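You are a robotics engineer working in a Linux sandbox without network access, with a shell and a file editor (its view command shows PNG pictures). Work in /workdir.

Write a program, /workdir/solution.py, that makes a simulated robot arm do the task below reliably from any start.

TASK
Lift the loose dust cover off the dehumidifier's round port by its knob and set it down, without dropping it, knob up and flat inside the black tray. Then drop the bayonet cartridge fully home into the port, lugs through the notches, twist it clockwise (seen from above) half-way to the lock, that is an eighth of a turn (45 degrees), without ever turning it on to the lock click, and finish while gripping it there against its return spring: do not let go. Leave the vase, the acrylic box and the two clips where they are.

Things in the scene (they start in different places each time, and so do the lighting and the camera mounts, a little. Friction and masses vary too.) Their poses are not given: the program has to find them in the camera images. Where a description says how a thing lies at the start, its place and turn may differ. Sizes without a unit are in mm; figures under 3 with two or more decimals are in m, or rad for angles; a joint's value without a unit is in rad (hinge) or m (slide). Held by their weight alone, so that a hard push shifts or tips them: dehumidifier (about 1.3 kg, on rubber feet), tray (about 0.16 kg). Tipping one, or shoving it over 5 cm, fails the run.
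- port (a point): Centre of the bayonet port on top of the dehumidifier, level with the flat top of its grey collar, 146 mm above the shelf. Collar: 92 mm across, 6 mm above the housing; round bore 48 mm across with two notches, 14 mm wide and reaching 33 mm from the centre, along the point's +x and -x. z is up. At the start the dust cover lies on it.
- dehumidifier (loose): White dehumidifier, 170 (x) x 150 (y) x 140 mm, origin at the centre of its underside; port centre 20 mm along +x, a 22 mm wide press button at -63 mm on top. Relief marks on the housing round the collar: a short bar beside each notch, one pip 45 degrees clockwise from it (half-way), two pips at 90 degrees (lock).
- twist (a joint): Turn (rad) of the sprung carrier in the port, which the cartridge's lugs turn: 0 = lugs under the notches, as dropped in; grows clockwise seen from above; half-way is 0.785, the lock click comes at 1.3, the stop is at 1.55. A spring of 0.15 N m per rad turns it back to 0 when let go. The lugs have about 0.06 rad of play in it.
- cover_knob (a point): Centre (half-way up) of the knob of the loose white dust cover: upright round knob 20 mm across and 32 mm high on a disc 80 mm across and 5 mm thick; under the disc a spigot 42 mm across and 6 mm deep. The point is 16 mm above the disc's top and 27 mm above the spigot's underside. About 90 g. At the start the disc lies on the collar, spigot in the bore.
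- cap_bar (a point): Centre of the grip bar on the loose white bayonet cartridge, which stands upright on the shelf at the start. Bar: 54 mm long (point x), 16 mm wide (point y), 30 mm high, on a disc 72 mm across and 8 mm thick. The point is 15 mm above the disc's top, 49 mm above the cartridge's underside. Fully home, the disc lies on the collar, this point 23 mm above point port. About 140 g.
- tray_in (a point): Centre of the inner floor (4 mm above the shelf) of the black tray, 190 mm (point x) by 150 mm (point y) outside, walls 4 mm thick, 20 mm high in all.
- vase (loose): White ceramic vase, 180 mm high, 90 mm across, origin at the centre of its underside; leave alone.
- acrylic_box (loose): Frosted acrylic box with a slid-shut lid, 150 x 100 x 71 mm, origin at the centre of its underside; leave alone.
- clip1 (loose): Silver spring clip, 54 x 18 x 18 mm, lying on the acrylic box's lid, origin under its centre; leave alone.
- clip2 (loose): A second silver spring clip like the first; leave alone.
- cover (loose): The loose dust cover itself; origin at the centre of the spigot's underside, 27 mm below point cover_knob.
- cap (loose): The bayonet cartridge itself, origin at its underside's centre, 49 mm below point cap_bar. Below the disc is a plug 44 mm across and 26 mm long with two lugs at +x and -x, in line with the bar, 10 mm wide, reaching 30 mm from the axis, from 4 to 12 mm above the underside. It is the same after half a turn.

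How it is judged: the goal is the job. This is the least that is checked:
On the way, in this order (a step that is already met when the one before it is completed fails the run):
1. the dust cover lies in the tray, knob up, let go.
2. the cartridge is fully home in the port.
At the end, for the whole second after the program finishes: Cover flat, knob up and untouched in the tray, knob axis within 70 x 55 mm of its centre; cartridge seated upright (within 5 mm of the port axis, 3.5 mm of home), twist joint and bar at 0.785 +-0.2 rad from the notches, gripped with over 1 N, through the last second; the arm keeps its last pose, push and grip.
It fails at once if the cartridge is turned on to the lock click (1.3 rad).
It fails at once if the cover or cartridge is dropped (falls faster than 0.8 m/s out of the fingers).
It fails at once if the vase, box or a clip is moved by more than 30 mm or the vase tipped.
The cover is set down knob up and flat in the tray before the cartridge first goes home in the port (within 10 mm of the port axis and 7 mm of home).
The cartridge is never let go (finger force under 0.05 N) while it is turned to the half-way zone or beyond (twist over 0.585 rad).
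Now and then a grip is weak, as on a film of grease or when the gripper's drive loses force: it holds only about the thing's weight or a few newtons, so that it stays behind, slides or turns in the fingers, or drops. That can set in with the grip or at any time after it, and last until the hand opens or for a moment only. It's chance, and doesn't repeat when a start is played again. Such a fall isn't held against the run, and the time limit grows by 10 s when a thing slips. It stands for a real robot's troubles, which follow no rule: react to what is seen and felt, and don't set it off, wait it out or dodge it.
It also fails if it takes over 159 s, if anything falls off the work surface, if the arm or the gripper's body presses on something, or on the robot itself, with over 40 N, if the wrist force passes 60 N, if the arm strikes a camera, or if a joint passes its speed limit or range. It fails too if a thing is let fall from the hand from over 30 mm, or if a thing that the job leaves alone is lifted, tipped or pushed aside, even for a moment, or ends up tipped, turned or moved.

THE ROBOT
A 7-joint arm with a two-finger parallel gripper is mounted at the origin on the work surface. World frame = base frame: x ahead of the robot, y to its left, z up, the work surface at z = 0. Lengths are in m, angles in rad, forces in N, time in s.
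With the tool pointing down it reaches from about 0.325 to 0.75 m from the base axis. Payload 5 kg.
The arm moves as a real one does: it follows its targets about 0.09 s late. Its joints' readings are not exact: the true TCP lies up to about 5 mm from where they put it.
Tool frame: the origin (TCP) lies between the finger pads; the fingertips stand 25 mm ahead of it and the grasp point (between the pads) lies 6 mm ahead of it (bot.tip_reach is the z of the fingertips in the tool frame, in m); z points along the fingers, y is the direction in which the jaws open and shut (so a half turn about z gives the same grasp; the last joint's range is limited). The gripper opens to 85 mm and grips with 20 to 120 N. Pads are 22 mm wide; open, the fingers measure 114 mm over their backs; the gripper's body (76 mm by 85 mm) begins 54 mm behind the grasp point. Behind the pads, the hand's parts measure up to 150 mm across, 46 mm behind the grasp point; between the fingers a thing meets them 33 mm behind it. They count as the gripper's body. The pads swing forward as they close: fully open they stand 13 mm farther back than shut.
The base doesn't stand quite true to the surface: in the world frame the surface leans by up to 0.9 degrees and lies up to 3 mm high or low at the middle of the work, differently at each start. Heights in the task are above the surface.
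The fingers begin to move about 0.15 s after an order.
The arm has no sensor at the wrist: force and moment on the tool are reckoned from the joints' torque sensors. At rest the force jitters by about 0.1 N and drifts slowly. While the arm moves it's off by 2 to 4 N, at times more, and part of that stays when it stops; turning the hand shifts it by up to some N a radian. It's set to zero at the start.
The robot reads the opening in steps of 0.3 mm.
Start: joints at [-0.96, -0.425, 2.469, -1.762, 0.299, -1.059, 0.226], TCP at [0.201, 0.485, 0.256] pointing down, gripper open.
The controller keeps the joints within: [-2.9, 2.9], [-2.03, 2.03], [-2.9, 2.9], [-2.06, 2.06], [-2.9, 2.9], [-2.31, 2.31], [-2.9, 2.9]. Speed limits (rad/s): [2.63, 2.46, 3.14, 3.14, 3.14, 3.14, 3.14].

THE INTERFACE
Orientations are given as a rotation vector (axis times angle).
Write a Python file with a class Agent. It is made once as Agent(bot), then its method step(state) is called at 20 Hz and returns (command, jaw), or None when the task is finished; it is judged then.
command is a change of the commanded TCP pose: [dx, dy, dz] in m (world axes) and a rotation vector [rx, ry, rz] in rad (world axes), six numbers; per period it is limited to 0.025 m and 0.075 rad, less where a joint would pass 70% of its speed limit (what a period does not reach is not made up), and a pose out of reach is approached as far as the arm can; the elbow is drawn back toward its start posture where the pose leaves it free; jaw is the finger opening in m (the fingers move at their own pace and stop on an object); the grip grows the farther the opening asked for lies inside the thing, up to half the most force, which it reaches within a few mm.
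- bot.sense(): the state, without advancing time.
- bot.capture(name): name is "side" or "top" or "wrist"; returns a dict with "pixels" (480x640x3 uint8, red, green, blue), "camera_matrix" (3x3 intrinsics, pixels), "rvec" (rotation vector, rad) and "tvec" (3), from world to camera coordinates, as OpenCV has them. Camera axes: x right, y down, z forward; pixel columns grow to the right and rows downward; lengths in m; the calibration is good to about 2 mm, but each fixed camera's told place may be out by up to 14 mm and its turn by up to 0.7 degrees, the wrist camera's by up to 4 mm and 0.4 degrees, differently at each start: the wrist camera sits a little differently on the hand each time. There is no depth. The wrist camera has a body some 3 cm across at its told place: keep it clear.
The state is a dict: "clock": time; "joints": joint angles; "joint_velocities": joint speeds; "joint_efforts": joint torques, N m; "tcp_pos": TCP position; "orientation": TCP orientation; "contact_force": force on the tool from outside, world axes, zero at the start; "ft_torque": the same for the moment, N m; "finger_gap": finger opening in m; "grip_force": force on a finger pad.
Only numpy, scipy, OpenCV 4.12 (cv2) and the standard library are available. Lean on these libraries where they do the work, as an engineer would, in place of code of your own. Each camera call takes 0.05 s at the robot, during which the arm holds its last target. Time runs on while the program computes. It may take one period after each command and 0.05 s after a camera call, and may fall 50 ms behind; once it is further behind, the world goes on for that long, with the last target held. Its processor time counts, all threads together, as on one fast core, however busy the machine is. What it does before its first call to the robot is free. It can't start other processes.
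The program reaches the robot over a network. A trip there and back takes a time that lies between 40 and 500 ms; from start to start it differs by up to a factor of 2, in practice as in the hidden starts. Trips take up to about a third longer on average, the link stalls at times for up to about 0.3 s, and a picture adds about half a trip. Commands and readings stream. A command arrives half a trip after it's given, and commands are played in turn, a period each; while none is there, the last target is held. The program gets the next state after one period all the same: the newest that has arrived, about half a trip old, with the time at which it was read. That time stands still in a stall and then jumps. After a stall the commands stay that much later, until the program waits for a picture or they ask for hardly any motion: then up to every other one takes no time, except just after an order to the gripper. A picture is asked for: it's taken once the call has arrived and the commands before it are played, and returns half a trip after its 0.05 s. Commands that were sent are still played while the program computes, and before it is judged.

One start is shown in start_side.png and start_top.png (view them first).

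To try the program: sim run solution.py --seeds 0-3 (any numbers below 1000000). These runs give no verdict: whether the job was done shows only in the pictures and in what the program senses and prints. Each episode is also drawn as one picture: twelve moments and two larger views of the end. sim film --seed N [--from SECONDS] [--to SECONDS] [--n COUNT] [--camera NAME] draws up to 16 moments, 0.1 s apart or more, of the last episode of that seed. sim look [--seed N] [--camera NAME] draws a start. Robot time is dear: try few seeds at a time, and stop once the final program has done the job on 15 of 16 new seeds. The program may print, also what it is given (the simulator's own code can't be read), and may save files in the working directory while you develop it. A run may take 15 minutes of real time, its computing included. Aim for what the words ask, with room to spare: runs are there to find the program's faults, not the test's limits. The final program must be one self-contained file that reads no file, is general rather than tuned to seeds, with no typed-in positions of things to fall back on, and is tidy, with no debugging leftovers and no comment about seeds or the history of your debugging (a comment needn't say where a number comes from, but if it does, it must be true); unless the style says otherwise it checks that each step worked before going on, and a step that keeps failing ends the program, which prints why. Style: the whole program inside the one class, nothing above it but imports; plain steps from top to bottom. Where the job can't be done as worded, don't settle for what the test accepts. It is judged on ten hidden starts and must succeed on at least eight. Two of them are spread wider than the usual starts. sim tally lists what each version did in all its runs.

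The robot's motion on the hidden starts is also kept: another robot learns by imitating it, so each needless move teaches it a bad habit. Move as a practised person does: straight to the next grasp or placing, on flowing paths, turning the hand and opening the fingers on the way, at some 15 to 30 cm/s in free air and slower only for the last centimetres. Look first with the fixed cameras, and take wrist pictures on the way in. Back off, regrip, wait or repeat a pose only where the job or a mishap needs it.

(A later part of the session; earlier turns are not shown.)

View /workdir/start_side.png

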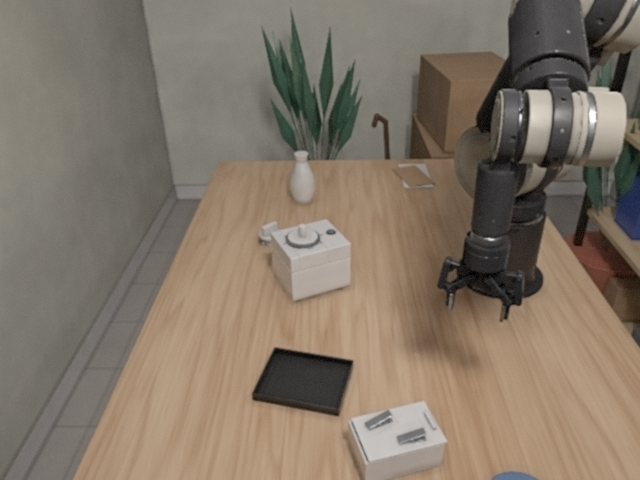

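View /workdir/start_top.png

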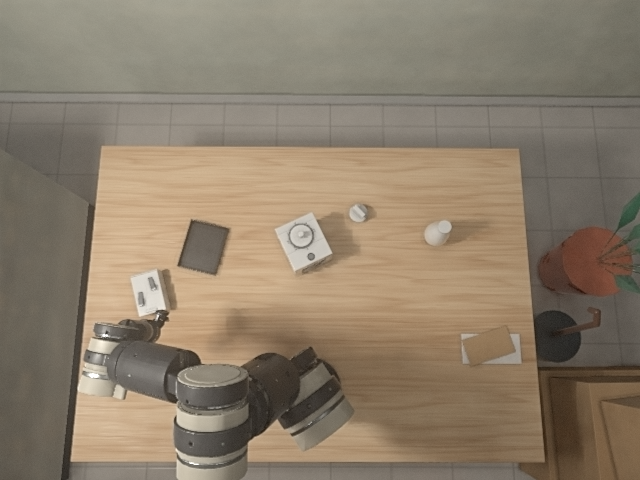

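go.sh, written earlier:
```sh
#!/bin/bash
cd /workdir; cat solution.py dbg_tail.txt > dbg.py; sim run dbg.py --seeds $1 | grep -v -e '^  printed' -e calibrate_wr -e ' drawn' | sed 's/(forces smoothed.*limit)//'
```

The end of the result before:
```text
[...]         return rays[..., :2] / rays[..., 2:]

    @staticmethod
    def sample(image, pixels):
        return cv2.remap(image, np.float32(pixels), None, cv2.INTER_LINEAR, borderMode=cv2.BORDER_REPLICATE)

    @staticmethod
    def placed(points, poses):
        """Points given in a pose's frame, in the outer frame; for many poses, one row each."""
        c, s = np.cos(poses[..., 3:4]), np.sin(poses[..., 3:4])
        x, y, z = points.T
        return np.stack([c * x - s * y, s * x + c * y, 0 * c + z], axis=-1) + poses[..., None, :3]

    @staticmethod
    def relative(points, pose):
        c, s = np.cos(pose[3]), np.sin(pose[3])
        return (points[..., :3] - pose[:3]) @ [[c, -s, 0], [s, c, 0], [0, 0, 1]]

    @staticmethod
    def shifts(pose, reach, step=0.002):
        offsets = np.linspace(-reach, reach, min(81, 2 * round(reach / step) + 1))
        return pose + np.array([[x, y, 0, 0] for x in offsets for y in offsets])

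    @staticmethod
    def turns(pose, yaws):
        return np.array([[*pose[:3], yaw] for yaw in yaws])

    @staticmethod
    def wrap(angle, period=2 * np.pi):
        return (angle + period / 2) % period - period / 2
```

```bash
cd /workdir && cat solution.py
```

```bash
cd /workdir && cat go.sh dbg_tail.txt pk.py; sim tally
```

```text
from types import SimpleNamespace

import cv2
import numpy as np
from scipy.ndimage import uniform_filter1d
from scipy.optimize import least_squares
from scipy.spatial import ConvexHull
from scipy.spatial.transform import Rotation


class Agent:
    """Moves the dust cover to the tray, seats the cartridge and holds it half-way to the lock.

    A thing's pose is [x, y, z, yaw] of the top of its disc, the port's that of the top of the
    collar, the tray's that of its inner floor. The hand frame has its origin at the TCP, x toward
    the wrist camera and z up. The hand's pose is [x, y, z, yaw, lean]: it points down, but leans
    about the jaws' axis where the arm could not otherwise reach, and keeps that lean from the grip
    to the release, so that a held thing stays level.
    """

    PERIOD = 0.05
    TRIES = 5
    WORK_AREA = (0.22, 0.88, -0.72, 0.72)
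    PORT_HEIGHT = 0.146
    TWIST = 0.81            # an eighth of a turn and a little for the play of the lugs
    FLOAT = 0.0009          # within the lugs' axial play: keeps the disc from binding on the collar
    TIP_GAP = 0.009         # between the fingertips and the disc of a held thing
    HEADROOM = 0.025        # under whatever hangs lowest from the travelling hand
    SQUEEZE = 0.0018        # how far inside a thing the jaws are ordered for a firm grip
    TOUCH_FORCE = 5.0
    JOINT_LIMITS = np.array([2.9, 2.03, 2.9, 2.06, 2.9, 2.31, 2.9])
    WRIST_TO_TCP = 0.348
    INNER_REACH = 0.475     # closer to the base, a low wrist folds the elbow to its limit
    OUTER_REACH = 0.735
    RIGHT_REACH = ((0.44, 0.03), 0.375)     # circle outside which the first joint runs out of range
    UP = np.array([0, 0, 1, 0, 0])

    # ------------------------------------------------------------------ the job

    def __init__(self, bot):
        self.bot = bot
        self.steps = self.job()
        self.strained = False

    def step(self, state):
        self.state = state
        self.strained |= bool(np.any(np.abs(state["joints"]) > self.JOINT_LIMITS - 0.01))
        try:
            return next(self.steps, None)
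        except RuntimeError as reason:
            print("Stopped:", reason)
            return None

    def job(self):
        self.survey()
        self.calibrate_wrist_camera()
        yield from self.find_port()
        yield from self.until_done(self.move_cover_to_tray)
        yield from self.until_done(self.seat_cartridge)
        yield from self.until_done(self.twist_cartridge)
        print("Done: the cover is in the tray and the cartridge is held half-way to the lock.")

    def until_done(self, step):
        """Run a step, which returns what went wrong or None, until it works."""
        for _ in range(self.TRIES):
            trouble = yield from step()
            if trouble is None:
                return
            print(f"{self.state['clock']:.1f} s: {trouble}")
        raise RuntimeError(f"{step.__name__} failed {self.TRIES} times; the last time, {trouble}")

    def survey(self):
        """Find everything roughly in the top picture, each find being blanked out for the next."""
        view = self.view_of(self.bot.capture("top"))
        red, grey = view.smooth[..., 0].copy(), view.smooth.mean(2)
        warmth = (red - view.smooth[..., 2]) / (grey + 1)
        red, grey, warmth = (a / np.median(self.plan_view(view, a, 0, self.WORK_AREA, 0.01))
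                             for a in (red, grey, warmth))
        pale = np.clip((0.95 - warmth) / 0.3, 0, 1) * np.clip((grey - 0.45) / 0.2, 0, 1)
        white = np.clip((0.8 - warmth) / 0.4, 0, 1) * np.clip((grey - 0.55) / 0.25, 0, 1)
        black = np.clip((1.0 - warmth) / 0.3, 0, 1) * np.clip((0.85 - red) / 0.25, 0, 1)
        kernel = np.ones((9, 9), np.uint8)
        marks = cv2.morphologyEx(grey, cv2.MORPH_BLACKHAT, kernel) * cv2.morphologyEx(white, cv2.MORPH_CLOSE, kernel)

        self.port = self.match(view, marks, self.PORT_HEIGHT, "port", lambda x, y: abs(np.hypot(x, y) - 0.043) - 0.004)
        button = np.array([[x - 0.083, y, -0.004] for x in (-0.006, 0, 0.006) for y in (-0.006, 0, 0.006)])
        turns = self.turns(self.port, np.radians(np.arange(-180, 180)))
        self.port = turns[self.sample(marks, self.project(view, self.placed(button, turns))).mean(1).argmax()]
        self.blank(view, (white, pale, black), self.housing(), (0.089, 0.079), (0, 0.14))

        yaws = np.radians(np.arange(-90, 90, 10))
        self.tray = self.match(view, black, 0.015, "tray", lambda x, y: np.maximum(abs(x) - 0.095, abs(y) - 0.075), yaws)
        self.tray[2] = 0.004
        self.blank(view, (white, pale), self.tray, (0.095, 0.075), (0, 0.02))
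        self.box = self.match(view, white, 0.05, "box", lambda x, y: np.maximum(abs(x) - 0.075, abs(y) - 0.052), yaws)
        self.blank(view, (white, pale), self.box, (0.08, 0.055), (0, 0.071))
        cartridge = self.match(view, (white + pale) / 2, 0.034, "cartridge", lambda x, y: np.hypot(x, y) - 0.036)
        self.blank(view, (white, pale), cartridge, (0.04, 0.04), (0.034,))
        self.vase = self.match(view, (white + pale) / 2, 0.085, "vase", lambda x, y: np.hypot(x, y) - 0.048)

        x, y = cartridge[:2]
        slope_x, slope_y = np.gradient(self.plan_view(view, grey, 0.05, (x - 0.02, x + 0.02, y - 0.02, y + 0.02), 0.002))
        cartridge[3] = np.angle(np.sum((slope_x + 1j * slope_y) ** 2)) / 2 + np.pi / 2
        self.cover = SimpleNamespace(name="cover", pose=self.port + [0, 0, 0.005, 0], doubt=0.0,
                                     radius=0.0395, thickness=0.005, depth=0.011, width=0.020, light=0.00035)
        self.cartridge = SimpleNamespace(name="cartridge", pose=cartridge, doubt=0.03,
                                         radius=0.0357, thickness=0.008, depth=0.034, width=0.016, light=0.00023)

    def calibrate_wrist_camera(self):
        """Find how the camera sits on the hand from the inner edges of the open finger pads."""
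        asked = self.bot.sense()["clock"]
        told = self.view_of(self.bot.capture("wrist"))
        self.state = self.bot.sense()
        self.delay = np.clip((self.state["clock"] - asked) / 1.6, 0.1, 0.6) + 0.12
        self.pose = np.r_[self.state["tcp_pos"], self.sensed_yaw(), 0]
        self.jaw, self.held = self.state["finger_gap"], None
        axes = self.sensed_axes().as_matrix()
        self.mount = SimpleNamespace(rot=told.rot @ axes, eye=(told.eye - self.pose[:3]) @ axes)
        y, z = self.jaw / 2, -self.tip_reach(self.jaw)
        pads = np.vstack([self.outline([[-0.011, y, z + 0.026], [-0.011, y, z], [0.011, y, z]], -1, 0.001),
                          self.outline([[0.011, -y, z], [-0.011, -y, z], [-0.011, -y, z + 0.026]], -1, 0.001)])
        view = self.from_hand(told)
        offsets = np.vstack([self.shifts(np.array([0, 0, k * 0.001, 0]), 0.005, 0.001) for k in range(-5, 6)])
        offset, quality = self.fit(view, pads, self.search(view, pads, offsets), (4, 3, 2))
        if quality < 0.6 or np.linalg.norm(offset[:3]) > 0.009:
            raise RuntimeError("the finger pads were not recognised in the wrist picture")
        self.mount.shift = -offset[:3]
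        self.mount.eye += self.mount.shift

    def find_port(self):
        """Look at the port on the way in to the cover, and correct the whole survey by it."""
        self.jaw = self.cover.width + 0.022
        grip = self.cover_grip()
        yield from self.travel(self.over(self.port, 0.105, grip.yaw, grip.lean), rise=0.0)
        view = yield from self.look()
        collar = self.rim(view, self.port, 0.0465, 0.006, -1, 48)
        port = self.search(view, collar, self.shifts(self.port, 0.046))
        port, quality = self.fit_housing(view, port)
        if quality < 0.4:
            raise RuntimeError("the port was not recognised in the wrist picture")
        for pose in (self.cover.pose, self.cartridge.pose, self.tray, self.box, self.vase):
            pose[:3] += port[:3] - self.port[:3]
        self.port, self.first_view = port, view

    def move_cover_to_tray(self):
        cover = self.cover
        view = self.first_view or (yield from self.look_for(cover, self.cover_grip()))
        self.first_view = None
        if not self.locate(view, cover, self.cartridge):
            return "the cover was not seen lying knob up"
        if np.all(abs(self.relative(cover.pose, self.tray)[:2]) < [0.095, 0.075]):
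            self.fit_tray(view)
            if np.all(abs(self.relative(cover.pose, self.tray)) < [0.049, 0.029, cover.depth + 0.006]):
                return None
        if not (yield from self.grasp(cover, self.cover_grip())):
            return "the grip on the cover did not take"

        yaw = self.grip.end_yaw
        if not (yield from self.travel(self.hand_pose(self.tray_spot(), yaw) + 0.05 * self.UP, rise=0.04)):
            return "the cover slipped out of the fingers"
        view = yield from self.look()
        if not self.still_held():
            return "the cover slipped out of the fingers"
        sure = all([self.fit_tray(view), self.fit_held(view)])

        resting = self.tray_spot()
        touched = yield from self.lower(resting, yaw, 0.005 if sure else 0.025, -0.006 if sure else -0.012)
        if self.held is None:
            return "the cover slipped out of the fingers"
        settled = sure and touched and self.height_over(resting) < 0.005
        yield from self.release(resting)
        return None if settled else "the cover was not felt to settle flat on the tray's floor"

    def seat_cartridge(self):
        cartridge = self.cartridge
        view = yield from self.look_for(cartridge, self.cartridge_grip())
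        if not self.locate(view, cartridge, self.cover):
            return "the cartridge was not seen standing upright"
        if not (yield from self.grasp(cartridge, self.cartridge_grip())):
            return "the grip on the cartridge did not take"
        if self.seated():
            return None

        above = self.hand_pose(self.port, self.insertion_yaw()) + (self.HEADROOM + cartridge.depth) * self.UP
        if not (yield from self.travel(above, rise=0.02)):
            return "the cartridge slipped out of the fingers"
        view = yield from self.look()
        if not self.still_held():
            return "the cartridge slipped out of the fingers"
        port, quality = self.fit_housing(view, self.port)
        if quality < 0.35:
            raise RuntimeError("the port was not recognised under the cartridge")
        self.port = port
        if not self.fit_held(view) or not 0.002 < self.tip_room() < 0.021:
            yield from self.put_back()
            return "the cartridge had shifted in the fingers"

        home = self.port + [0, 0, cartridge.thickness, 0]
        plug = cartridge.depth - cartridge.thickness
        touched = yield from self.lower(home, self.insertion_yaw(), plug + 0.002, 0.0012)
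        if self.held is None:
            return "the cartridge slipped out of the fingers"
        if touched and self.height_over(home) > 0.004:
            yield from self.move([self.pose + (above[2] - self.pose[2]) * self.UP], speed=0.1)
            self.jaw = cartridge.width - self.SQUEEZE
            yield from self.make_up()
            yield from self.put_back()
            return "the cartridge caught on the way into the port"
        self.jaw = cartridge.width + 0.0008     # lets it drop the last millimetre
        yield from self.pause(0.2)
        return None

    def twist_cartridge(self):
        cartridge, untwisted = self.cartridge, self.pose.copy()
        axis = self.placed(self.hold[None, :3], untwisted)[0] + [0, 0, self.FLOAT]
        arc = [self.hand_pose(axis, untwisted[3] - a) for a in np.linspace(0, self.TWIST, 7)[1:]]
        speed = 0.18 / (1 + 5 * abs(untwisted[4]))     # a leaning hand swings the whole arm round
        trouble = "the grip on the seated cartridge did not take"
        if (yield from self.close(cartridge)):
            yield from self.move(arc, speed=speed)
            view = yield from self.wrist_picture()
            port, quality = self.fit_housing(view, self.port)
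            twist = self.wrap(port[3] - self.sensed_yaw() - self.hold[3], np.pi)
            if not self.firmly_held():
                trouble = "the grip gave way against the spring"
            elif quality < 0.3 or abs(twist - self.TWIST) > 0.1:
                trouble = "the cartridge was not seen to stand half-way to the lock"
            else:
                return None
            yield from self.move([*arc[-2::-1], untwisted], speed=speed)
            yield from self.pause(0.2)
        yield from self.reopen(cartridge, untwisted)
        return trouble

    # ------------------------------------------------------------------ handling things

    def look_for(self, thing, grip):
        """Bring the open hand over a thing, higher the less its place is known, and take a picture."""
        self.jaw = grip.width + 0.02
        height = max(self.port[2] + 0.05 + min(0.7 * thing.doubt * (thing.doubt > 0.03), 0.11), thing.pose[2] + 0.1)
        rise = np.clip(height - self.pose[2], 0, 0.06)
        yield from self.travel(self.over(thing.pose, height - thing.pose[2], grip.yaw, grip.lean), rise)
        return (yield from self.look())

    def grasp(self, thing, grip):
        self.grip, thing.width, self.jaw = grip, grip.width, grip.width + 0.02
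        self.hold = np.array([-0.015 * grip.lean, 0, -self.tip_reach(grip.width) - self.TIP_GAP, thing.pose[3] - grip.yaw])
        goal = self.hand_pose(thing.pose, grip.yaw)
        if self.clearance(goal, grip.width) < 0:
            raise RuntimeError(f"there is no room for the hand at the {thing.name}")
        turned_by = min(max(goal[2] + 0.045, self.safe_height(goal, 0)), self.pose[2])
        yield from self.move([goal + (turned_by - goal[2]) * self.UP, goal], last=(0.012, 0.07))
        for _ in range(2):
            if (yield from self.close(thing, 0 if thing is self.cartridge and self.seated() else 0.002)):
                return True
            yield from self.reopen(thing, goal)
        self.held, thing.doubt = None, 0.02
        return False

    def reopen(self, thing, pose):
        self.jaw = thing.width + 0.015
        yield from self.pause(0.4)
        yield from self.move([pose], speed=0.05)

    def close(self, thing, rise=0.0):
        """Close the jaws. The pads swing down as they shut, so slow them near the thing and rise a little."""
        self.held, goal = thing, thing.width - self.SQUEEZE
        while self.jaw > goal:
            self.jaw = max(goal, self.jaw - max(0.0007, 0.5 * (self.jaw - thing.width)))
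            yield from self.send(self.pose + rise / 5 * (self.jaw < thing.width + 0.0015) * self.UP)
        return (yield from self.wait_for(self.firmly_held))

    def firmly_held(self):
        return self.state["grip_force"] > 20 and abs(self.state["finger_gap"] - self.held.width + 0.001) < 0.0015

    def still_held(self):
        """Whether the held thing is still between the pads; if not, open and note where it was lost."""
< truncated lines 278-492 >
...exHull(np.vstack([np.column_stack([range(60), heights]), [[0, -1], [59, -1]]])).vertices
            arch = np.sort(hull[hull < 60])
            line[:, 2] = np.interp(range(60), arch, heights[arch])
            corners.update(arch)
        for pose in self.trajectory([*line[sorted(corners)], goal]):
            before = self.pose
            yield from self.send(pose)
            if self.held and not self.still_held():
                for fraction in (0.8, 0.6, 0.4, 0.2):
                    yield from self.send(self.pose + fraction * (pose - before))
                return False
        return True

    def trajectory(self, waypoints, speed=0.28, last=(0.0, 0.0)):
        """One pose a period through the waypoints, with rounded corners and bounded acceleration.

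        `last` is a (length, speed) for a slower final stretch; a radian counts as 0.2 m.
        """
        scale = np.array([1, 1, 1, 0.2, 0.2])
        nodes = np.array([self.pose, *waypoints]) * scale
        nodes = nodes[np.r_[np.linalg.norm(np.diff(nodes, axis=0), axis=1) > 0.003, True] | (np.arange(len(nodes)) == 0)]
        t = np.linspace(0, 1, 40)[:, None]
        curve = [nodes[:1]]
        for before, corner, after in zip(nodes, nodes[1:], nodes[2:]):
            p, q = (corner + (n - corner) * 0.05 / max(0.1, np.linalg.norm(n - corner)) for n in (before, after))
            curve.append((1 - t) ** 2 * p + 2 * t * (1 - t) * corner + t ** 2 * q)
        curve = np.vstack(curve + [nodes[-1:]])
        along = np.r_[0, np.cumsum(np.linalg.norm(np.diff(curve, axis=0), axis=1))]
        if along[-1] < 1e-4:
            return []
        s, ds = np.linspace(0, along[-1], 10 + int(along[-1] / 0.002), retstep=True)
        path = np.column_stack([np.interp(s, along, c) for c in curve.T])
        bend = np.linalg.norm(np.gradient(np.gradient(path, ds, axis=0), ds, axis=0), axis=1)
        limit = np.minimum(np.where(s[-1] - s < last[0], last[1], speed), np.sqrt(1.2 / (bend + 1e-6)))
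        limit[[0, -1]] = 0
        v = np.sqrt((limit ** 2 + 2 * 0.7 * abs(s[:, None] - s)).min(1))
        time = np.r_[0, np.cumsum(2 * ds / (v[1:] + v[:-1]))]
        ticks = np.arange(-1, time[-1] / self.PERIOD + 3) * self.PERIOD
        poses = np.column_stack([np.interp(ticks, time, c) for c in path.T]) / scale
        return uniform_filter1d(poses, 5, axis=0, mode="nearest")

    # ------------------------------------------------------------------ measuring in wrist pictures

    def look(self):
        """Take a wrist picture on arrival, and make sure that the hand is where it was sent."""
        view = yield from self.wrist_picture()
        if np.linalg.norm(self.shortfall() * [1, 1, 1, 0.3, 0.3, 0.1]) > (0.0045 if self.strained else 0.012):
            yield from self.make_up()
        return view

    def wrist_picture(self):
        yield from self.pause(0.05)
        view = self.view_of(self.bot.capture("wrist"))
        self.state = self.bot.sense()
        view.eye += view.rot.T @ self.mount.rot @ self.mount.shift
        return view

    def locate(self, view, thing, other):
        """Find a free-standing thing within its doubt of its old place, on the surface, the housing or the port."""
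        poses = self.shifts(thing.pose, thing.doubt)
        on_housing = self.obstacles(poses)[0][0] == 0
        poses[:, 2] = self.port[2] + thing.depth - np.where(on_housing, 0.003, self.PORT_HEIGHT)
        poses = poses[np.linalg.norm(poses[:, :2] - other.pose[:2], axis=1) > 0.05]
        poses = np.vstack([poses, self.shifts(self.port + [0, 0, thing.thickness, 0], 0.004)])
        poses[:, 3] = 0
        guess = self.search(view, self.rim(view, np.r_[thing.pose[:3], 0], thing.radius, thing.thickness, 0, 40), poses)
        disc = self.unhidden(view, self.rim(view, guess, thing.radius, thing.thickness), guess)
        pose, quality = self.fit(view, disc, guess, (6, 3, 2), free=(0, 1, 2))
        found = quality > 0.5 and abs(pose[2] - guess[2]) < 0.014
        if found and thing is self.cartridge:
            bar = self.rectangle(-0.027, 0.027, 0.008, 0.03, 0, 0.002)
            pose = self.search(view, bar, self.turns(pose, np.radians(np.arange(0, 180, 2))))
            pose, quality = self.fit(view, bar, pose, (3, 2), free=(3,))
            found = quality > 0.25
        if found:
            thing.pose = pose
        else:
            thing.doubt = min(0.24, 0.06 + 1.5 * thing.doubt)
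        return found

    def fit_housing(self, view, guess):
        """The port's pose from the outline of the housing's top and the relief marks on it."""
        edges = [self.rectangle(-0.105, 0.065, 0.075, -0.006, 0, 0.003)]
        for side in (1, -1):
            edges.append(self.rectangle(side * 0.0525 - 0.0045, side * 0.0525 + 0.0045, 0.0015, -0.0052, -1, 0.0012))
            for x, y in ((0.0036, -0.052), (-0.0036, -0.052), (0.0368, -0.0368)):
                edges.append(self.rim(view, guess, 0.0023, 0, -1, 10) + [side * x, side * y, -0.0052, 0, 0, 0, 0])
        return self.fit(view, self.unhidden(view, np.vstack(edges), guess), guess, (8, 4, 2))

    def fit_tray(self, view):
        """Refine the tray's pose from its outline, told by colour because its rounded rim shines."""
        view = SimpleNamespace(**{**vars(view), "smooth": 2 * (view.smooth[..., [0, 0, 0]] - view.smooth[..., 2:])})
        edges = self.unhidden(view, self.rectangle(-0.0943, 0.0943, 0.0743, 0.016, -1, 0.004), self.tray)
        poses = np.vstack([self.shifts(self.tray + [0, 0, 0, turn], 0.021, 0.003) for turn in np.arange(-3, 4) * 0.04])
        tray, quality = self.fit(view, edges, self.search(view, edges[::2], poses, 120), (8, 4, 2))
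        found = quality > 0.4 and abs(tray[2] - self.tray[2]) < 0.012
        if found:
            self.tray = tray
        return found

    def fit_held(self, view):
        """Measure where the held thing's disc sits in the hand; False if it does not hang level."""
        view, thing = self.from_hand(view), self.held
        start = np.r_[self.hold[:3], 0]
        disc = self.rim(view, start, thing.radius, thing.thickness, 0, 150)
        x, y = disc.T[:2]
        disc = disc[x > -0.012 if thing.width < 0.03 else (x > 0.012) | (abs(y) < 0.015)]    # clear of the fingers
        poses = [start + [dx, 0, dz, 0] for dx in np.arange(-10, 11) * 0.001 for dz in np.arange(-22, 10) * 0.001]
        pose, quality = self.fit(view, disc, self.search(view, disc, np.array(poses)), (4, 2), free=(0, 1, 2))
        if quality > 0.5:
            self.hold[:3] = pose[:3]
        return quality > 0.5

    def unhidden(self, view, edges, pose):
        """The edge samples that lie in the picture and are not behind the fingers or the held thing."""
        points = self.placed(edges[:, :3], pose)
        rays = (points - view.eye) @ view.rot.T @ self.mount.rot
        x, y, _ = (self.mount.eye + rays * (-0.03 - self.mount.eye[2]) / rays[:, 2:]).T
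        hidden = (x < -0.022) | (x < 0.014) & (abs(abs(y) - self.jaw / 2 - 0.01) < 0.02)
        if self.held:
            hidden |= np.hypot(x, y) < self.held.radius + 0.004
        inside = np.all(abs(self.project(view, points) - [320, 240]) < [310, 230], axis=1)
        return edges[inside & ~hidden]

    def from_hand(self, view):
        """The same picture, posed in a level frame at the TCP that turns with the hand."""
        lean = Rotation.from_euler("y", self.pose[4]).as_matrix()
        return SimpleNamespace(**{**vars(view), "rot": self.mount.rot @ lean.T, "eye": lean @ self.mount.eye})

    # ------------------------------------------------------------------ edge models
    # An edge sample is [point, direction, polarity]. The thing lies to the left of the direction;
    # polarity is +1 if it is brighter than its surroundings, -1 if darker and 0 if either.

    @staticmethod
    def outline(corners, polarity, spacing):
        samples = []
        for a, b in zip(np.array(corners), np.array(corners[1:])):
            length = np.linalg.norm(b - a)
            samples += [[*(a + t * (b - a)), *(b - a) / length, polarity] for t in np.linspace(0.1, 0.9, int(length / spacing))]
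        return np.array(samples)

    def rectangle(self, x0, x1, y, z, polarity, spacing):
        return self.outline([[x0, -y, z], [x1, -y, z], [x1, y, z], [x0, y, z], [x0, -y, z]], polarity, spacing)

    def rim(self, view, pose, radius, thickness, polarity=0, count=90):
        """A disc's silhouette: its lower edge where the side faces the camera, elsewhere its upper."""
        angles = np.linspace(0, 2 * np.pi, count, endpoint=False)
        c, s = np.cos(angles), np.sin(angles)
        eye = self.relative(view.eye, pose)
        z = -thickness * (c * eye[0] + s * eye[1] > radius)
        return np.column_stack([radius * c, radius * s, z, -s, c, 0 * c, np.full(count, polarity)])

    def contrast(self, view, image, edges, poses, offsets, span):
        """The edges' pixels and outward normals, and the step in colour at offsets along those normals."""
        pixels = self.project(view, self.placed(edges[:, :3], poses))
        along = self.project(view, self.placed(edges[:, :3] + 1e-4 * edges[:, 3:6], poses)) - pixels
        normals = along[..., ::-1] * [-1, 1] / np.linalg.norm(along, axis=-1, keepdims=True)
        inner, outer = (self.sample(image, pixels + (offsets + k) * normals) for k in (-span, span))
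        either = np.linalg.norm(inner - outer, axis=-1) / np.sqrt(3)
        return pixels, normals, np.where(edges[:, 6] == 0, either, edges[:, 6] * (inner - outer).mean(-1))

    def search(self, view, edges, poses, enough=25):
        """The pose at which the picture supports the edges best; no step in colour counts for more than `enough`."""
        steps = self.contrast(view, cv2.GaussianBlur(view.smooth, (0, 0), 1.2), edges, poses, 0, 1.5)[2]
        return poses[np.sqrt(np.clip(steps, 0, enough)).mean(1).argmax()].copy()

    def fit(self, view, edges, guess, reaches, free=(0, 1, 2, 3)):
        """Pull the edges onto the picture's, looking `reaches` pixels to each side in turn.

        Returns the pose and the share of the samples that end up on an edge.
        """
        pose, free = np.array(guess, float), list(free)
        if len(edges) < 20:
            return pose, 0.0
        for reach in reaches:
            offsets = np.arange(-reach - 0.5, reach + 0.6, 0.5)
            pixels, normals, steps = self.contrast(view, view.smooth, edges, pose, offsets[:, None, None], 0.5)
            peak = steps[1:-1].argmax(0) + 1
            a, b, c = (steps[peak + k, np.arange(len(edges))] for k in (-1, 0, 1))
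            seen = (b > 1.5) & (b >= a) & (b >= c)
            if seen.sum() < 10:
                return pose, 0.0
            found = pixels + normals * (offsets[peak] + 0.25 * (c - a) / np.maximum(2 * b - a - c, 1e-3))[:, None]

            def misfit(values):
                pose[free] = values
                misses = ((self.project(view, self.placed(edges[:, :3], pose)) - found) * normals).sum(1)[seen]
                return np.r_[misses, 10 * (pose - guess)]   # the guess settles what the edges leave open

            result = least_squares(misfit, pose[free], loss="cauchy", f_scale=reach / 4, x_scale="jac", max_nfev=15)
            pose[free] = result.x
        return pose, np.sum(abs(result.fun[:-4]) < 1.2) / len(edges)

    # ------------------------------------------------------------------ the top picture

    @staticmethod
    def plan_view(view, image, z, area, cell):
        """The image redrawn on the level plane at height z, rows along x and columns along y."""
        x0, x1, y0, y1 = area
        rays = np.array([[0, cell, x0], [cell, 0, y0], [0, 0, z]]) - np.outer(view.eye, [0, 0, 1])
        size = (round((y1 - y0) / cell), round((x1 - x0) / cell))
        return cv2.warpPerspective(image, view.lens @ view.rot @ rays, size, flags=cv2.INTER_LINEAR | cv2.WARP_INVERSE_MAP)

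    def match(self, view, image, z, name, outside, yaws=(0.0,), cell=0.003):
        """The pose at which a shape, given by the distance outside it, stands out most from its border."""
        plan = self.plan_view(view, image, z, self.WORK_AREA, cell)
        x, y = np.mgrid[-46:47, -46:47] * cell
        finds = []
        for yaw in yaws:
            distance = outside(np.cos(yaw) * x + np.sin(yaw) * y, np.cos(yaw) * y - np.sin(yaw) * x)
            shape, border = distance < 0, (distance > cell) & (distance < 4 * cell)
            kernel = np.float32(shape / shape.sum() - border / border.sum())
            _, score, _, (column, row) = cv2.minMaxLoc(cv2.filter2D(plan, -1, kernel, borderType=cv2.BORDER_REPLICATE))
            finds.append((score, self.WORK_AREA[0] + row * cell, self.WORK_AREA[2] + column * cell, z, yaw))
        if max(finds)[0] < 0.12:
            raise RuntimeError(f"the {name} was not found in the top picture")
        return np.array(max(finds)[1:])

    def blank(self, view, images, pose, half, heights):
        corners = np.array([[i * half[0], j * half[1], z - pose[2]] for i in (-1, 1) for j in (-1, 1) for z in heights])
        hull = cv2.convexHull(np.int32(np.round(self.project(view, self.placed(corners, pose)))))
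        for image in images:
            cv2.fillConvexPoly(image, hull, 0)

    # ------------------------------------------------------------------ geometry

    @staticmethod
    def view_of(shot):
        rot = Rotation.from_rotvec(np.ravel(shot["rvec"])).as_matrix()
        return SimpleNamespace(smooth=cv2.GaussianBlur(np.float32(shot["pixels"]), (0, 0), 0.8),
                               lens=np.array(shot["camera_matrix"]), rot=rot, eye=-rot.T @ np.ravel(shot["tvec"]))

    @staticmethod
    def project(view, points):
        rays = (points - view.eye) @ (view.lens @ view.rot).T
        return rays[..., :2] / rays[..., 2:]

    @staticmethod
    def sample(image, pixels):
        return cv2.remap(image, np.float32(pixels), None, cv2.INTER_LINEAR, borderMode=cv2.BORDER_REPLICATE)

    @staticmethod
    def placed(points, poses):
        """Points given in a pose's frame, in the outer frame; for many poses, one row each."""
        c, s = np.cos(poses[..., 3:4]), np.sin(poses[..., 3:4])
        x, y, z = points.T
        return np.stack([c * x - s * y, s * x + c * y, 0 * c + z], axis=-1) + poses[..., None, :3]

    @staticmethod
    def relative(points, pose):
        c, s = np.cos(pose[3]), np.sin(pose[3])
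        return (points[..., :3] - pose[:3]) @ [[c, -s, 0], [s, c, 0], [0, 0, 1]]

    @staticmethod
    def shifts(pose, reach, step=0.002):
        offsets = np.linspace(-reach, reach, min(81, 2 * round(reach / step) + 1))
        return pose + np.array([[x, y, 0, 0] for x in offsets for y in offsets])

    @staticmethod
    def turns(pose, yaws):
        return np.array([[*pose[:3], yaw] for yaw in yaws])

    @staticmethod
    def wrap(angle, period=2 * np.pi):
        return (angle + period / 2) % period - period / 2
```

```text
#!/bin/bash
cd /workdir; cat solution.py dbg_tail.txt > dbg.py; sim run dbg.py --seeds $1 | grep -v -e '^  printed' -e calibrate_wr -e ' drawn' | sed 's/(forces smoothed.*limit)//'


import pickle, time, sys
_Base = Agent
class _Bot:
    def __init__(s, bot, D): s.b=bot; s.D=D; s.tip_reach=bot.tip_reach
    def sense(s): return s.b.sense()
    def capture(s, n):
        r=s.b.capture(n); s.D['shots'].append((n,r,s.b.sense())); return r
class Agent(_Base):
    def __init__(s, bot):
        np.set_printoptions(precision=1,suppress=True,linewidth=200)
        s.D={'shots':[],'log':[],'fits':[]}; s.name='data/r_%d'%time.time_ns(); s.n=0
        super().__init__(_Bot(bot,s.D)); print(s.name)
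    def step(s, st):
        r=super().step(st)
        s.D['log'].append((st,s.pose.copy() if hasattr(s,'pose') else None,getattr(s,'jaw',None)))
        with open(s.name+'.pkl','ab') as f:
            pickle.dump(s.D,f)
        for v in s.D.values(): v.clear()
        return r
    def fit(s, view, edges, guess, reaches, free=(0,1,2,3), **k):
        p,q=super().fit(view,edges,guess,reaches,free,**k)
        who=sys._getframe(1).f_code.co_name
        s.D['fits'].append((who,s.state['clock'],view.rot,view.eye,edges,np.array(guess),p,q))
        print('  %.1f %s'%(s.state['clock'],who),p*1000,'d',(p-guess)*1000,'q %.2f'%q, 'err',s.shortfall()*1000)
        return p,q
    def lower(s, resting, yaw, *guarded):
        f0=s.state['contact_force'].copy(); t=s.state['clock']
        r=yield from super().lower(resting,yaw,*guarded)
        print('  lower %.1f-%.1f'%(t,s.state['clock']),r,'touch at %.1f cmd %.1f'%tuple(1000*(z+s.hold[2]-resting[2]) for z in (s.state['tcp_pos'][2],s.pose[2])),'dF',s.state['contact_force']-f0,'grip %.1f'%s.state['grip_force'],'delay %.2f'%s.delay)
        return r
    def close(s, thing, *a):
        r=yield from super().close(thing,*a)
        print('  close %.1f'%s.state['clock'],r,'%.1f N %.1f mm'%(s.state['grip_force'],s.state['finger_gap']*1000),'room %.0f lean %.2f'%(1000*s.clearance(s.pose,thing.width),s.pose[4]),'q',' '.join('%.2f'%q for q in s.state['joints']))
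        return r
    def make_up(s):
        print('  make_up %.1f'%s.state['clock'],s.shortfall()*1000)
        yield from super().make_up()
import sys
from util import *
np.set_printoptions(precision=1)
fs=sorted(glob.glob('data/r_*'))[-int(sys.argv[1]):]
for f in fs:
    D=load(f[7:-4]); L=[(s['clock'],np.linalg.norm(s['contact_force']),s) for s,p,j in D['log']]
    out=[];last=-9
    for t,F,s in L:
        if F>16:
            if t-last>.5: out.append([t,F,s['grip_force']])
            elif F>out[-1][1]: out[-1]=[t,F,s['grip_force']]
            last=t
    print(f[-11:-4],' | '.join('t%.1f F%.0f g%.0f'%tuple(o) for o in out),' end',L[-1][2]['contact_force'])
versions 1-2: 8 runs
version 3, probe.py: 3 runs, on seeds 0-2; peak wrist force 60 N, highest fall 0 mm, largest shift of a thing to be left alone 0 mm
version 4, probe.py: 2 runs, on seeds 0-1; peak wrist force 61 N, highest fall 0 mm, largest shift of a thing to be left alone 0 mm
version 5, dbg.py: 4 runs, on seeds 0-3; peak wrist force 62 N, highest fall 0 mm, largest shift of a thing to be left alone 0 mm
version 6, dbg.py: 4 runs, on seeds 0-3; peak wrist force 61 N, highest fall 34 mm, largest shift of a thing to be left alone 0 mm
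version 7, dbg.py: 4 runs, on seeds 0-3; peak wrist force 53 N, highest fall 0 mm, largest shift of a thing to be left alone 0 mm
version 8, exp.py: 1 runs, on seeds 2; peak wrist force 42 N, highest fall 0 mm, largest shift of a thing to be left alone 0 mm
version 9, dbg.py: 6 runs, on seeds 13,17,22,39,45-46; peak wrist force 88 N, highest fall 1 mm, largest shift of a thing to be left alone 0 mm
version 10, exp.py: 1 runs, on seeds 2; peak wrist force 2 N, highest fall 0 mm, largest shift of a thing to be left alone 0 mm
version 11, exp.py: 1 runs, on seeds 2; peak wrist force 17 N, highest fall 0 mm, largest shift of a thing to be left alone 0 mm
version 12, dbg.py: 4 runs, on seeds 17,45,118,134; peak wrist force 63 N, highest fall 0 mm, largest shift of a thing to be left alone 0 mm
version 13, dbg.py: 12 runs, on seeds 45,118,134,180,200-207; peak wrist force 27 N, highest fall 2 mm, largest shift of a thing to be left alone 0 mm
version 14, exp.py: 1 runs, on seeds 5; peak wrist force 31 N, highest fall 0 mm, largest shift of a thing to be left alone 0 mm
The program as it stands hasn't run.
```

```bash
cd /workdir && sed -n 275,497p solution.py
```

```text

    def still_held(self):
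        """Whether the held thing is still between the pads; if not, open and note where it was lost."""
        if self.state["grip_force"] > 0.15 or self.state["finger_gap"] > self.jaw + 0.0008:
            return True
        self.jaw = self.held.width + 0.022
        self.held.pose[:2], self.held.doubt, self.held = self.state["tcp_pos"][:2], 0.12, None
        return False

    def lower(self, resting, yaw, first, last):
        """Lower the held thing over its resting pose; True if it touches something.

        A touch is felt for from `first` to `last` above that pose. The grip is eased so that the
        thing slides in the pads before the force gets high, and the command never runs further
        ahead of the delayed readings than the thing has room to slide.
        """
        start, goal = self.pose, self.hand_pose(resting, yaw)
        entry, bottom = min(goal[2] + first, start[2] - 0.005), goal[2] + last
        lead = np.clip(self.tip_room() - 0.001, 0.003, 0.009)
        free_force, speed = self.state["contact_force"][2], 0.0
        for tick in range(round(10 / self.PERIOD)):
            if not self.still_held() or self.pose[2] <= bottom:
                return False
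            sensed, force = self.state["tcp_pos"][2], self.state["contact_force"][2]
            if sensed > entry + 0.002:
                free_force += 0.2 * (force - free_force)
            elif force - free_force > self.TOUCH_FORCE:
                yield from self.send(self.pose + 0.0008 * self.UP)
                return True
            if self.pose[2] < entry + 0.018:
                self.jaw = self.held.width - self.held.light
            wanted = lead / (self.delay + 0.05) + 2.5 * max(0, self.pose[2] - entry) if self.pose[2] > goal[2] else 0.003
            speed = min(wanted, speed + 0.25 * self.PERIOD)
            pose = start + (goal - start) * np.sin(min(tick / 10, 1) * np.pi / 2) ** 2
            pose[2] = min(self.pose[2], max(self.pose[2] - speed * self.PERIOD, min(sensed, entry) - lead, bottom))
            yield from self.send(pose)
        raise RuntimeError("the arm did not follow on the way down")

    def release(self, resting):
        thing = self.held
        thing.pose[:3], thing.doubt, self.held = resting[:3], 0.03, None
        self.jaw = thing.width + 0.02
        if not (yield from self.wait_for(lambda: self.state["finger_gap"] > thing.width + 0.002)):
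            raise RuntimeError("the fingers did not open")

    def put_back(self):
        """Stand the held thing where it was picked up, so that it can be gripped afresh."""
        resting, yaw = self.held.pose.copy(), self.grip.yaw
        if (yield from self.travel(self.hand_pose(resting, yaw) + 0.04 * self.UP, rise=0.0)):
            yield from self.lower(resting, yaw, 0.02, -0.006)
        if self.held:
            yield from self.release(resting)

    def seated(self):
        return np.all(abs(self.relative(self.cartridge.pose, self.port)) < [0.005, 0.005, self.cartridge.thickness + 0.005])

    def height_over(self, resting):
        return self.state["tcp_pos"][2] + self.hold[2] - resting[2]

    def hand_pose(self, pose, yaw):
        """The hand pose of a given yaw that brings the held thing to a place."""
        return np.r_[self.placed(-self.hold[None, :3], np.r_[pose[:3], yaw])[0], yaw, self.grip.lean]

    @staticmethod
    def over(pose, height, yaw, lean):
        return np.r_[pose[:2], pose[2] + height, yaw, lean]

    def tip_reach(self, gap):
        return self.bot.tip_reach - 0.013 * (gap / 0.085) ** 2.5

    def tip_room(self):
        return -self.hold[2] - self.tip_reach(self.held.width) - 0.008 * abs(self.grip.lean)

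    # ------------------------------------------------------------------ choosing turns and routes

    def overreach(self, points):
        """How far outside its easy range the wrist would be at these places."""
        centre, radius = self.RIGHT_REACH
        radial = np.linalg.norm(points[..., :2], axis=-1)
        beyond = (np.linalg.norm(points[..., :2] - centre, axis=-1) - radius) * (points[..., 1] < 0)
        return abs(radial - np.clip(radial, self.INNER_REACH, self.OUTER_REACH)) + np.maximum(beyond, 0)

    def tray_spot(self):
        """Where the cover is to rest: in the middle of the tray, or a little off it for easier reach."""
        spots = np.array([[x * 0.01, y * 0.009, self.cover.depth] for x in range(-3, 4) for y in range(-2, 3)])
        places = self.placed(spots, self.tray)
        return np.r_[places[np.argmin(self.overreach(places) + 0.1 * np.hypot(*spots.T[:2]))], 0]

    def housing(self):
        return np.r_[self.placed(np.array([[-0.02, 0, 0]]), self.port)[0], self.port[3]]

    def obstacles(self, points):
        """For each standing thing: its horizontal distance from the points and the height of its top."""
        surface = self.port[2] - self.PORT_HEIGHT
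        blocks = [(self.housing(), (0.085, 0.075), 0.146), (self.box, (0.08, 0.055), 0.089),
                  (self.vase, (0.045, 0.045), 0.18), (self.tray, (0.095, 0.075), 0.02)]
        if self.held is self.cover:
            blocks.append((self.cartridge.pose, (0.036, 0.036), 0.064))
        return [(np.linalg.norm(np.maximum(abs(self.relative(points, pose)[..., :2]) - half, 0), axis=-1), surface + top)
                for pose, half, top in blocks]

    def safe_height(self, points, hang):
        """The TCP height at which the hand may pass and turn, with something reaching `hang` below it."""
        return np.max([np.where(distance < 0.06, top + hang + self.HEADROOM * (hang > 0), (top - 0.025) * (distance < 0.11))
                       for distance, top in self.obstacles(points)], axis=0)

    def clearance(self, hand, width):
        """How close the hand comes to anything, with its jaws opened for a thing of this width."""
        jaw = width / 2 + 0.01
        parts = [(0.011, jaw + 0.015, -0.025), (0.02, jaw + 0.03, 0.01), (0.02, 0.066 + 0.22 * jaw, 0.04), (0.04, 0.044, 0.048)]
        points = [[x * i, y * j, z] for x, y, z in parts for i in (-1, 0, 1) for j in (-1, 0, 1)]
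        points += [self.mount.eye + [0.016 * i, 0.016 * j, -0.016] for i in (-1, 1) for j in (-1, 1)]
        points = hand[:3] + self.axes(hand).apply(points)
        return min(np.maximum(distance, points[:, 2] - top).min() for distance, top in self.obstacles(points)[:3])

    def awkwardness(self, pose, yaw, lean, width):
        """Penalise holding a thing at a pose for a tight fit, a stretched reach or a wound-up wrist."""
        hand = self.over(pose, self.bot.tip_reach + self.TIP_GAP, yaw, lean)
        wrist = hand[:3] + self.axes(hand).apply([0, 0, self.WRIST_TO_TCP])
        wound = abs(yaw - self.outward(pose))
        return (300 * max(0, 0.012 - self.clearance(hand, width)) + 150 * self.overreach(wrist)
                + 0.15 * wound ** 2 + 20 * max(0, wound - 2.3))

    def best_grip(self, start, end, options, twist=0.0):
        """The easiest way to take a thing from start to end; an option is (penalty, width, yaws, end yaws)."""
        best = SimpleNamespace(cost=np.inf)
        for lean in sorted(np.arange(-14, 15) * 0.025, key=abs):
            for penalty, width, yaws, end_yaws in options:
                penalty += 12 * abs(lean)
                if penalty > best.cost:
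                    continue
                first, yaw = min((self.awkwardness(start, a, lean, width) + 0.25 * abs(a - self.pose[3]), a) for a in yaws)
                last, end_yaw = min((max(self.awkwardness(end, b, lean, width) for b in {a, a - twist})
                                     + 0.15 * abs(a - yaw), a) for a in end_yaws)
                if penalty + first + last < best.cost:
                    best = SimpleNamespace(cost=penalty + first + last, width=width, yaw=yaw, end_yaw=end_yaw, lean=lean)
        return best

    def cover_grip(self):
        turns = np.arange(-6, 7) * 0.35
        start, end = self.cover.pose, self.tray_spot()
        return self.best_grip(start, end, [(0, 0.02, self.pose[3] + turns, self.outward(end) + turns)])

    def cartridge_grip(self):
        """Grip the bar across, or by its ends where room or reach is short."""
        home = self.port + [0, 0, self.cartridge.thickness, 0]
        bar, notches = self.wrap(self.cartridge.pose[3], np.pi), self.wrap(self.port[3], np.pi)
        across, by_ends = np.pi * np.arange(-1, 2), np.pi * np.arange(-1.5, 2)
        options = [(0, 0.016, bar + across, notches + across), (2.0, 0.054, bar + by_ends, notches + by_ends)]
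        return self.best_grip(self.cartridge.pose, home, options, self.TWIST)

    def insertion_yaw(self):
        """The planned hand yaw, trimmed so that the lugs line up with the notches."""
        return self.grip.end_yaw + self.wrap(self.port[3] - self.hold[3] - self.grip.end_yaw, np.pi)

    @staticmethod
    def outward(pose):
        return np.arctan2(pose[1], pose[0])

    # ------------------------------------------------------------------ moving

    @staticmethod
    def axes(hand):
        return Rotation.from_euler("ZY", hand[3:])

    def sensed_axes(self):
        return Rotation.from_rotvec(self.state["orientation"]) * Rotation.from_euler("x", np.pi)

    def sensed_yaw(self):
        return self.outward(self.sensed_axes().apply([1, 0, 0]))

    def shortfall(self):
        """The command that would take the hand from where it is felt to be to where it was sent."""
        return np.r_[self.pose[:3] - self.state["tcp_pos"], (self.axes(self.pose) * self.sensed_axes().inv()).as_rotvec()]

    def send(self, pose):
        command = np.r_[pose[:3] - self.pose[:3], (self.axes(pose) * self.axes(self.pose).inv()).as_rotvec()]
        self.pose = pose
        yield command, self.jaw

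    def make_up(self):
        """Let the arm settle, then give again whatever motion a joint limit has swallowed."""
        yield from self.pause(self.delay + 0.4)
        self.strained, missing = False, self.shortfall()
        if np.linalg.norm(missing[:3]) > 0.06:
            raise RuntimeError("the arm cannot reach the pose it needs")
        shares = np.hanning(12)[1:-1]
        for share in shares / shares.sum():
            yield missing * share, self.jaw

    def pause(self, seconds):
        for _ in range(round(seconds / self.PERIOD)):
            yield from self.send(self.pose)

    def wait_for(self, condition, seconds=2.0):
        deadline = self.state["clock"] + seconds
        while not condition() and self.state["clock"] < deadline:
            yield from self.send(self.pose)
        return condition()

    def move(self, waypoints, **pace):
        for pose in self.trajectory(waypoints, **pace):
            yield from self.send(pose)

    def travel(self, goal, rise):
        """Go to a pose by the lowest arch over what stands between; stop early if the load is lost."""
        line, corners = np.linspace(self.pose, goal, 60), set()
        radii = np.hypot(*line.T[:2])
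        nearest = radii.argmin()
        if 6 < nearest < 53 and radii[nearest] < self.INNER_REACH:
            bulge = line[nearest, :2] * (min(self.INNER_REACH + 0.015, radii.max()) / radii[nearest] - 1)
            line[:, :2] += np.outer(np.interp(range(60), [0, nearest, 59], [0, 1, 0]), bulge)
            corners.add(nearest)
        if np.linalg.norm(goal[:2] - self.pose[:2]) > 0.01:
            hang = self.held.depth - self.hold[2] if self.held else self.bot.tip_reach
            heights = np.maximum(self.safe_height(line, hang), line[:, 2])
            heights[0] = max(heights[0], self.pose[2] + rise)
            hull = ConvexHull(np.vstack([np.column_stack([range(60), heights]), [[0, -1], [59, -1]]])).vertices
            arch = np.sort(hull[hull < 60])
            line[:, 2] = np.interp(range(60), arch, heights[arch])
            corners.update(arch)
        for pose in self.trajectory([*line[sorted(corners)], goal]):
            before = self.pose
```

```bash
cd /workdir && python3 - <<'E'
s=open('solution.py').read()
def rep(a,b):
    global s
    assert s.count(a)==1,a
    s=s.replace(a,b)
rep("""        height = max(self.port[2] + 0.05 + min(0.7 * thing.doubt * (thing.doubt > 0.03), 0.11), thing.pose[2] + 0.1)
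""","""        standoff = min(0.7 * thing.doubt, 0.11) if thing.doubt > 0.03 else 0
        height = max(self.port[2] + 0.05 + standoff, thing.pose[2] + 0.1)
""")
rep("""    to the release, so that a held thing stays level.
    \"\"\"
""","""    to the release, so that a held thing stays level.

    A thing has a `doubt` (how far from its pose it may be), a `depth` (from the top of its disc to
    its underside), a `width` (between the pads) and `light` (how far inside it the jaws are ordered
    for a light grip). `hold` is the pose of the held thing in the level hand frame, and `delay` the
    time from a command to the reading that shows it.
    \"\"\"
""")
open('solution.py','w').write(s)
E
./go.sh 300-303 | grep -v -e ' fit_' -e ' locate'; python3 pk.py 4
```

```text
seed 300: ran (27.53 s, 0.18 s of it while the program computed)
  peaks : {'wrist_N': 15.69, 'joint_speed': 0.32}
    data/r_1799221241999035679
      close 6.8 True 24.9 N 19.2 mm room 17 lean -0.03 q -2.50 -0.65 2.61 -1.63 0.40 -0.96 -0.86
      lower 9.8-11.7 True touch at -0.1 cmd -1.1 dF [ 2.5  3.7 17.7] grip 7.8 delay 0.49
      close 17.8 True 21.0 N 15.7 mm room 121 lean 0.00 q -2.12 -1.00 2.57 -1.45 0.63 -0.88 0.83
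      lower 20.3-23.1 False touch at 7.0 cmd 1.2 dF [-0.6 -1.1  0.2] grip 10.0 delay 0.49
      close 24.0 True 32.7 N 15.4 mm room 17 lean 0.00 q -2.49 -0.65 2.62 -1.62 0.38 -0.97 0.31
    Done: the cover is in the tray and the cartridge is held half-way to the lock.
seed 301: ran (28.22 s, 0.26 s of it while the program computed)
  peaks : {'wrist_N': 14.97, 'joint_speed': 0.34}
    data/r_1799221242349267798
      close 6.8 True 24.8 N 18.8 mm room 17 lean 0.00 q -2.36 -0.84 2.65 -1.26 0.40 -1.13 -0.56
      lower 10.2-12.0 True touch at 0.2 cmd -0.7 dF [ 2.5  4.6 16.1] grip 7.4 delay 0.53
      close 18.2 True 21.2 N 15.7 mm room 48 lean 0.00 q -1.87 -0.93 2.50 -1.72 0.78 -0.76 0.69
      lower 20.9-23.7 False touch at 7.5 cmd 1.2 dF [ 0.2  0.6 -0.8] grip 9.9 delay 0.53
      close 24.6 True 31.5 N 15.4 mm room 18 lean 0.00 q -2.37 -0.82 2.69 -1.27 0.36 -1.13 -0.23
    Done: the cover is in the tray and the cartridge is held half-way to the lock.
seed 302: ran (30.83 s, 0.19 s of it while the program computed)
  peaks : {'wrist_N': 17.35, 'joint_speed': 0.31}
    data/r_1799221242058447642
      close 7.9 True 23.5 N 19.2 mm room 16 lean 0.00 q -2.68 -0.93 2.66 -1.07 0.40 -1.23 -0.82
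      lower 10.8-13.1 True touch at -0.3 cmd -1.3 dF [-2.   3.2 19.1] grip 7.9 delay 0.72
      close 20.0 True 36.6 N 15.4 mm room 79 lean -0.05 q -2.90 -1.07 2.31 -1.63 1.01 -0.87 -0.72
      lower 22.9-26.0 False touch at 7.5 cmd 1.2 dF [ 0.  -0.1 -0.3] grip 10.0 delay 0.72
      close 26.9 True 23.1 N 15.4 mm room 20 lean -0.05 q -2.64 -0.89 2.61 -1.16 0.44 -1.15 -0.09
    Done: the cover is in the tray and the cartridge is held half-way to the lock.
seed 303: ran (29.73 s, 0.38 s of it while the program computed)
  peaks : {'wrist_N': 18.79, 'joint_speed': 0.31}
    data/r_1799221241900970763
      close 6.6 True 25.4 N 19.2 mm room 17 lean 0.00 q -2.40 -0.75 2.63 -1.44 0.39 -1.05 -0.68
      lower 9.1-10.9 True touch at -0.2 cmd -1.1 dF [-2.6  1.4 18.8] grip 7.7 delay 0.48
      close 17.9 True 23.6 N 53.7 mm room 22 lean -0.17 q -2.88 -1.11 2.37 -1.51 0.79 -0.76 0.60
      lower 21.9-24.7 False touch at 6.8 cmd 1.2 dF [-0.3  1.1 -1. ] grip 10.8 delay 0.48
      close 25.6 True 34.4 N 53.4 mm room 13 lean -0.18 q -2.54 -0.69 2.74 -1.47 0.49 -0.98 -1.27
    Done: the cover is in the tray and the cartridge is held half-way to the lock.
4 run
0970763 t11.2 F21 g8 | t26.2 F22 g50  end [-6.3 -2.2 -0.3]
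9035679 t11.8 F17 g8 | t23.6 F17 g13  end [ 0.9  3.8 -0.3]
8447642 t13.3 F18 g8  end [-1.1  2.7  1.9]
9267798   end [ 0.3  5.4 -0.8]
```

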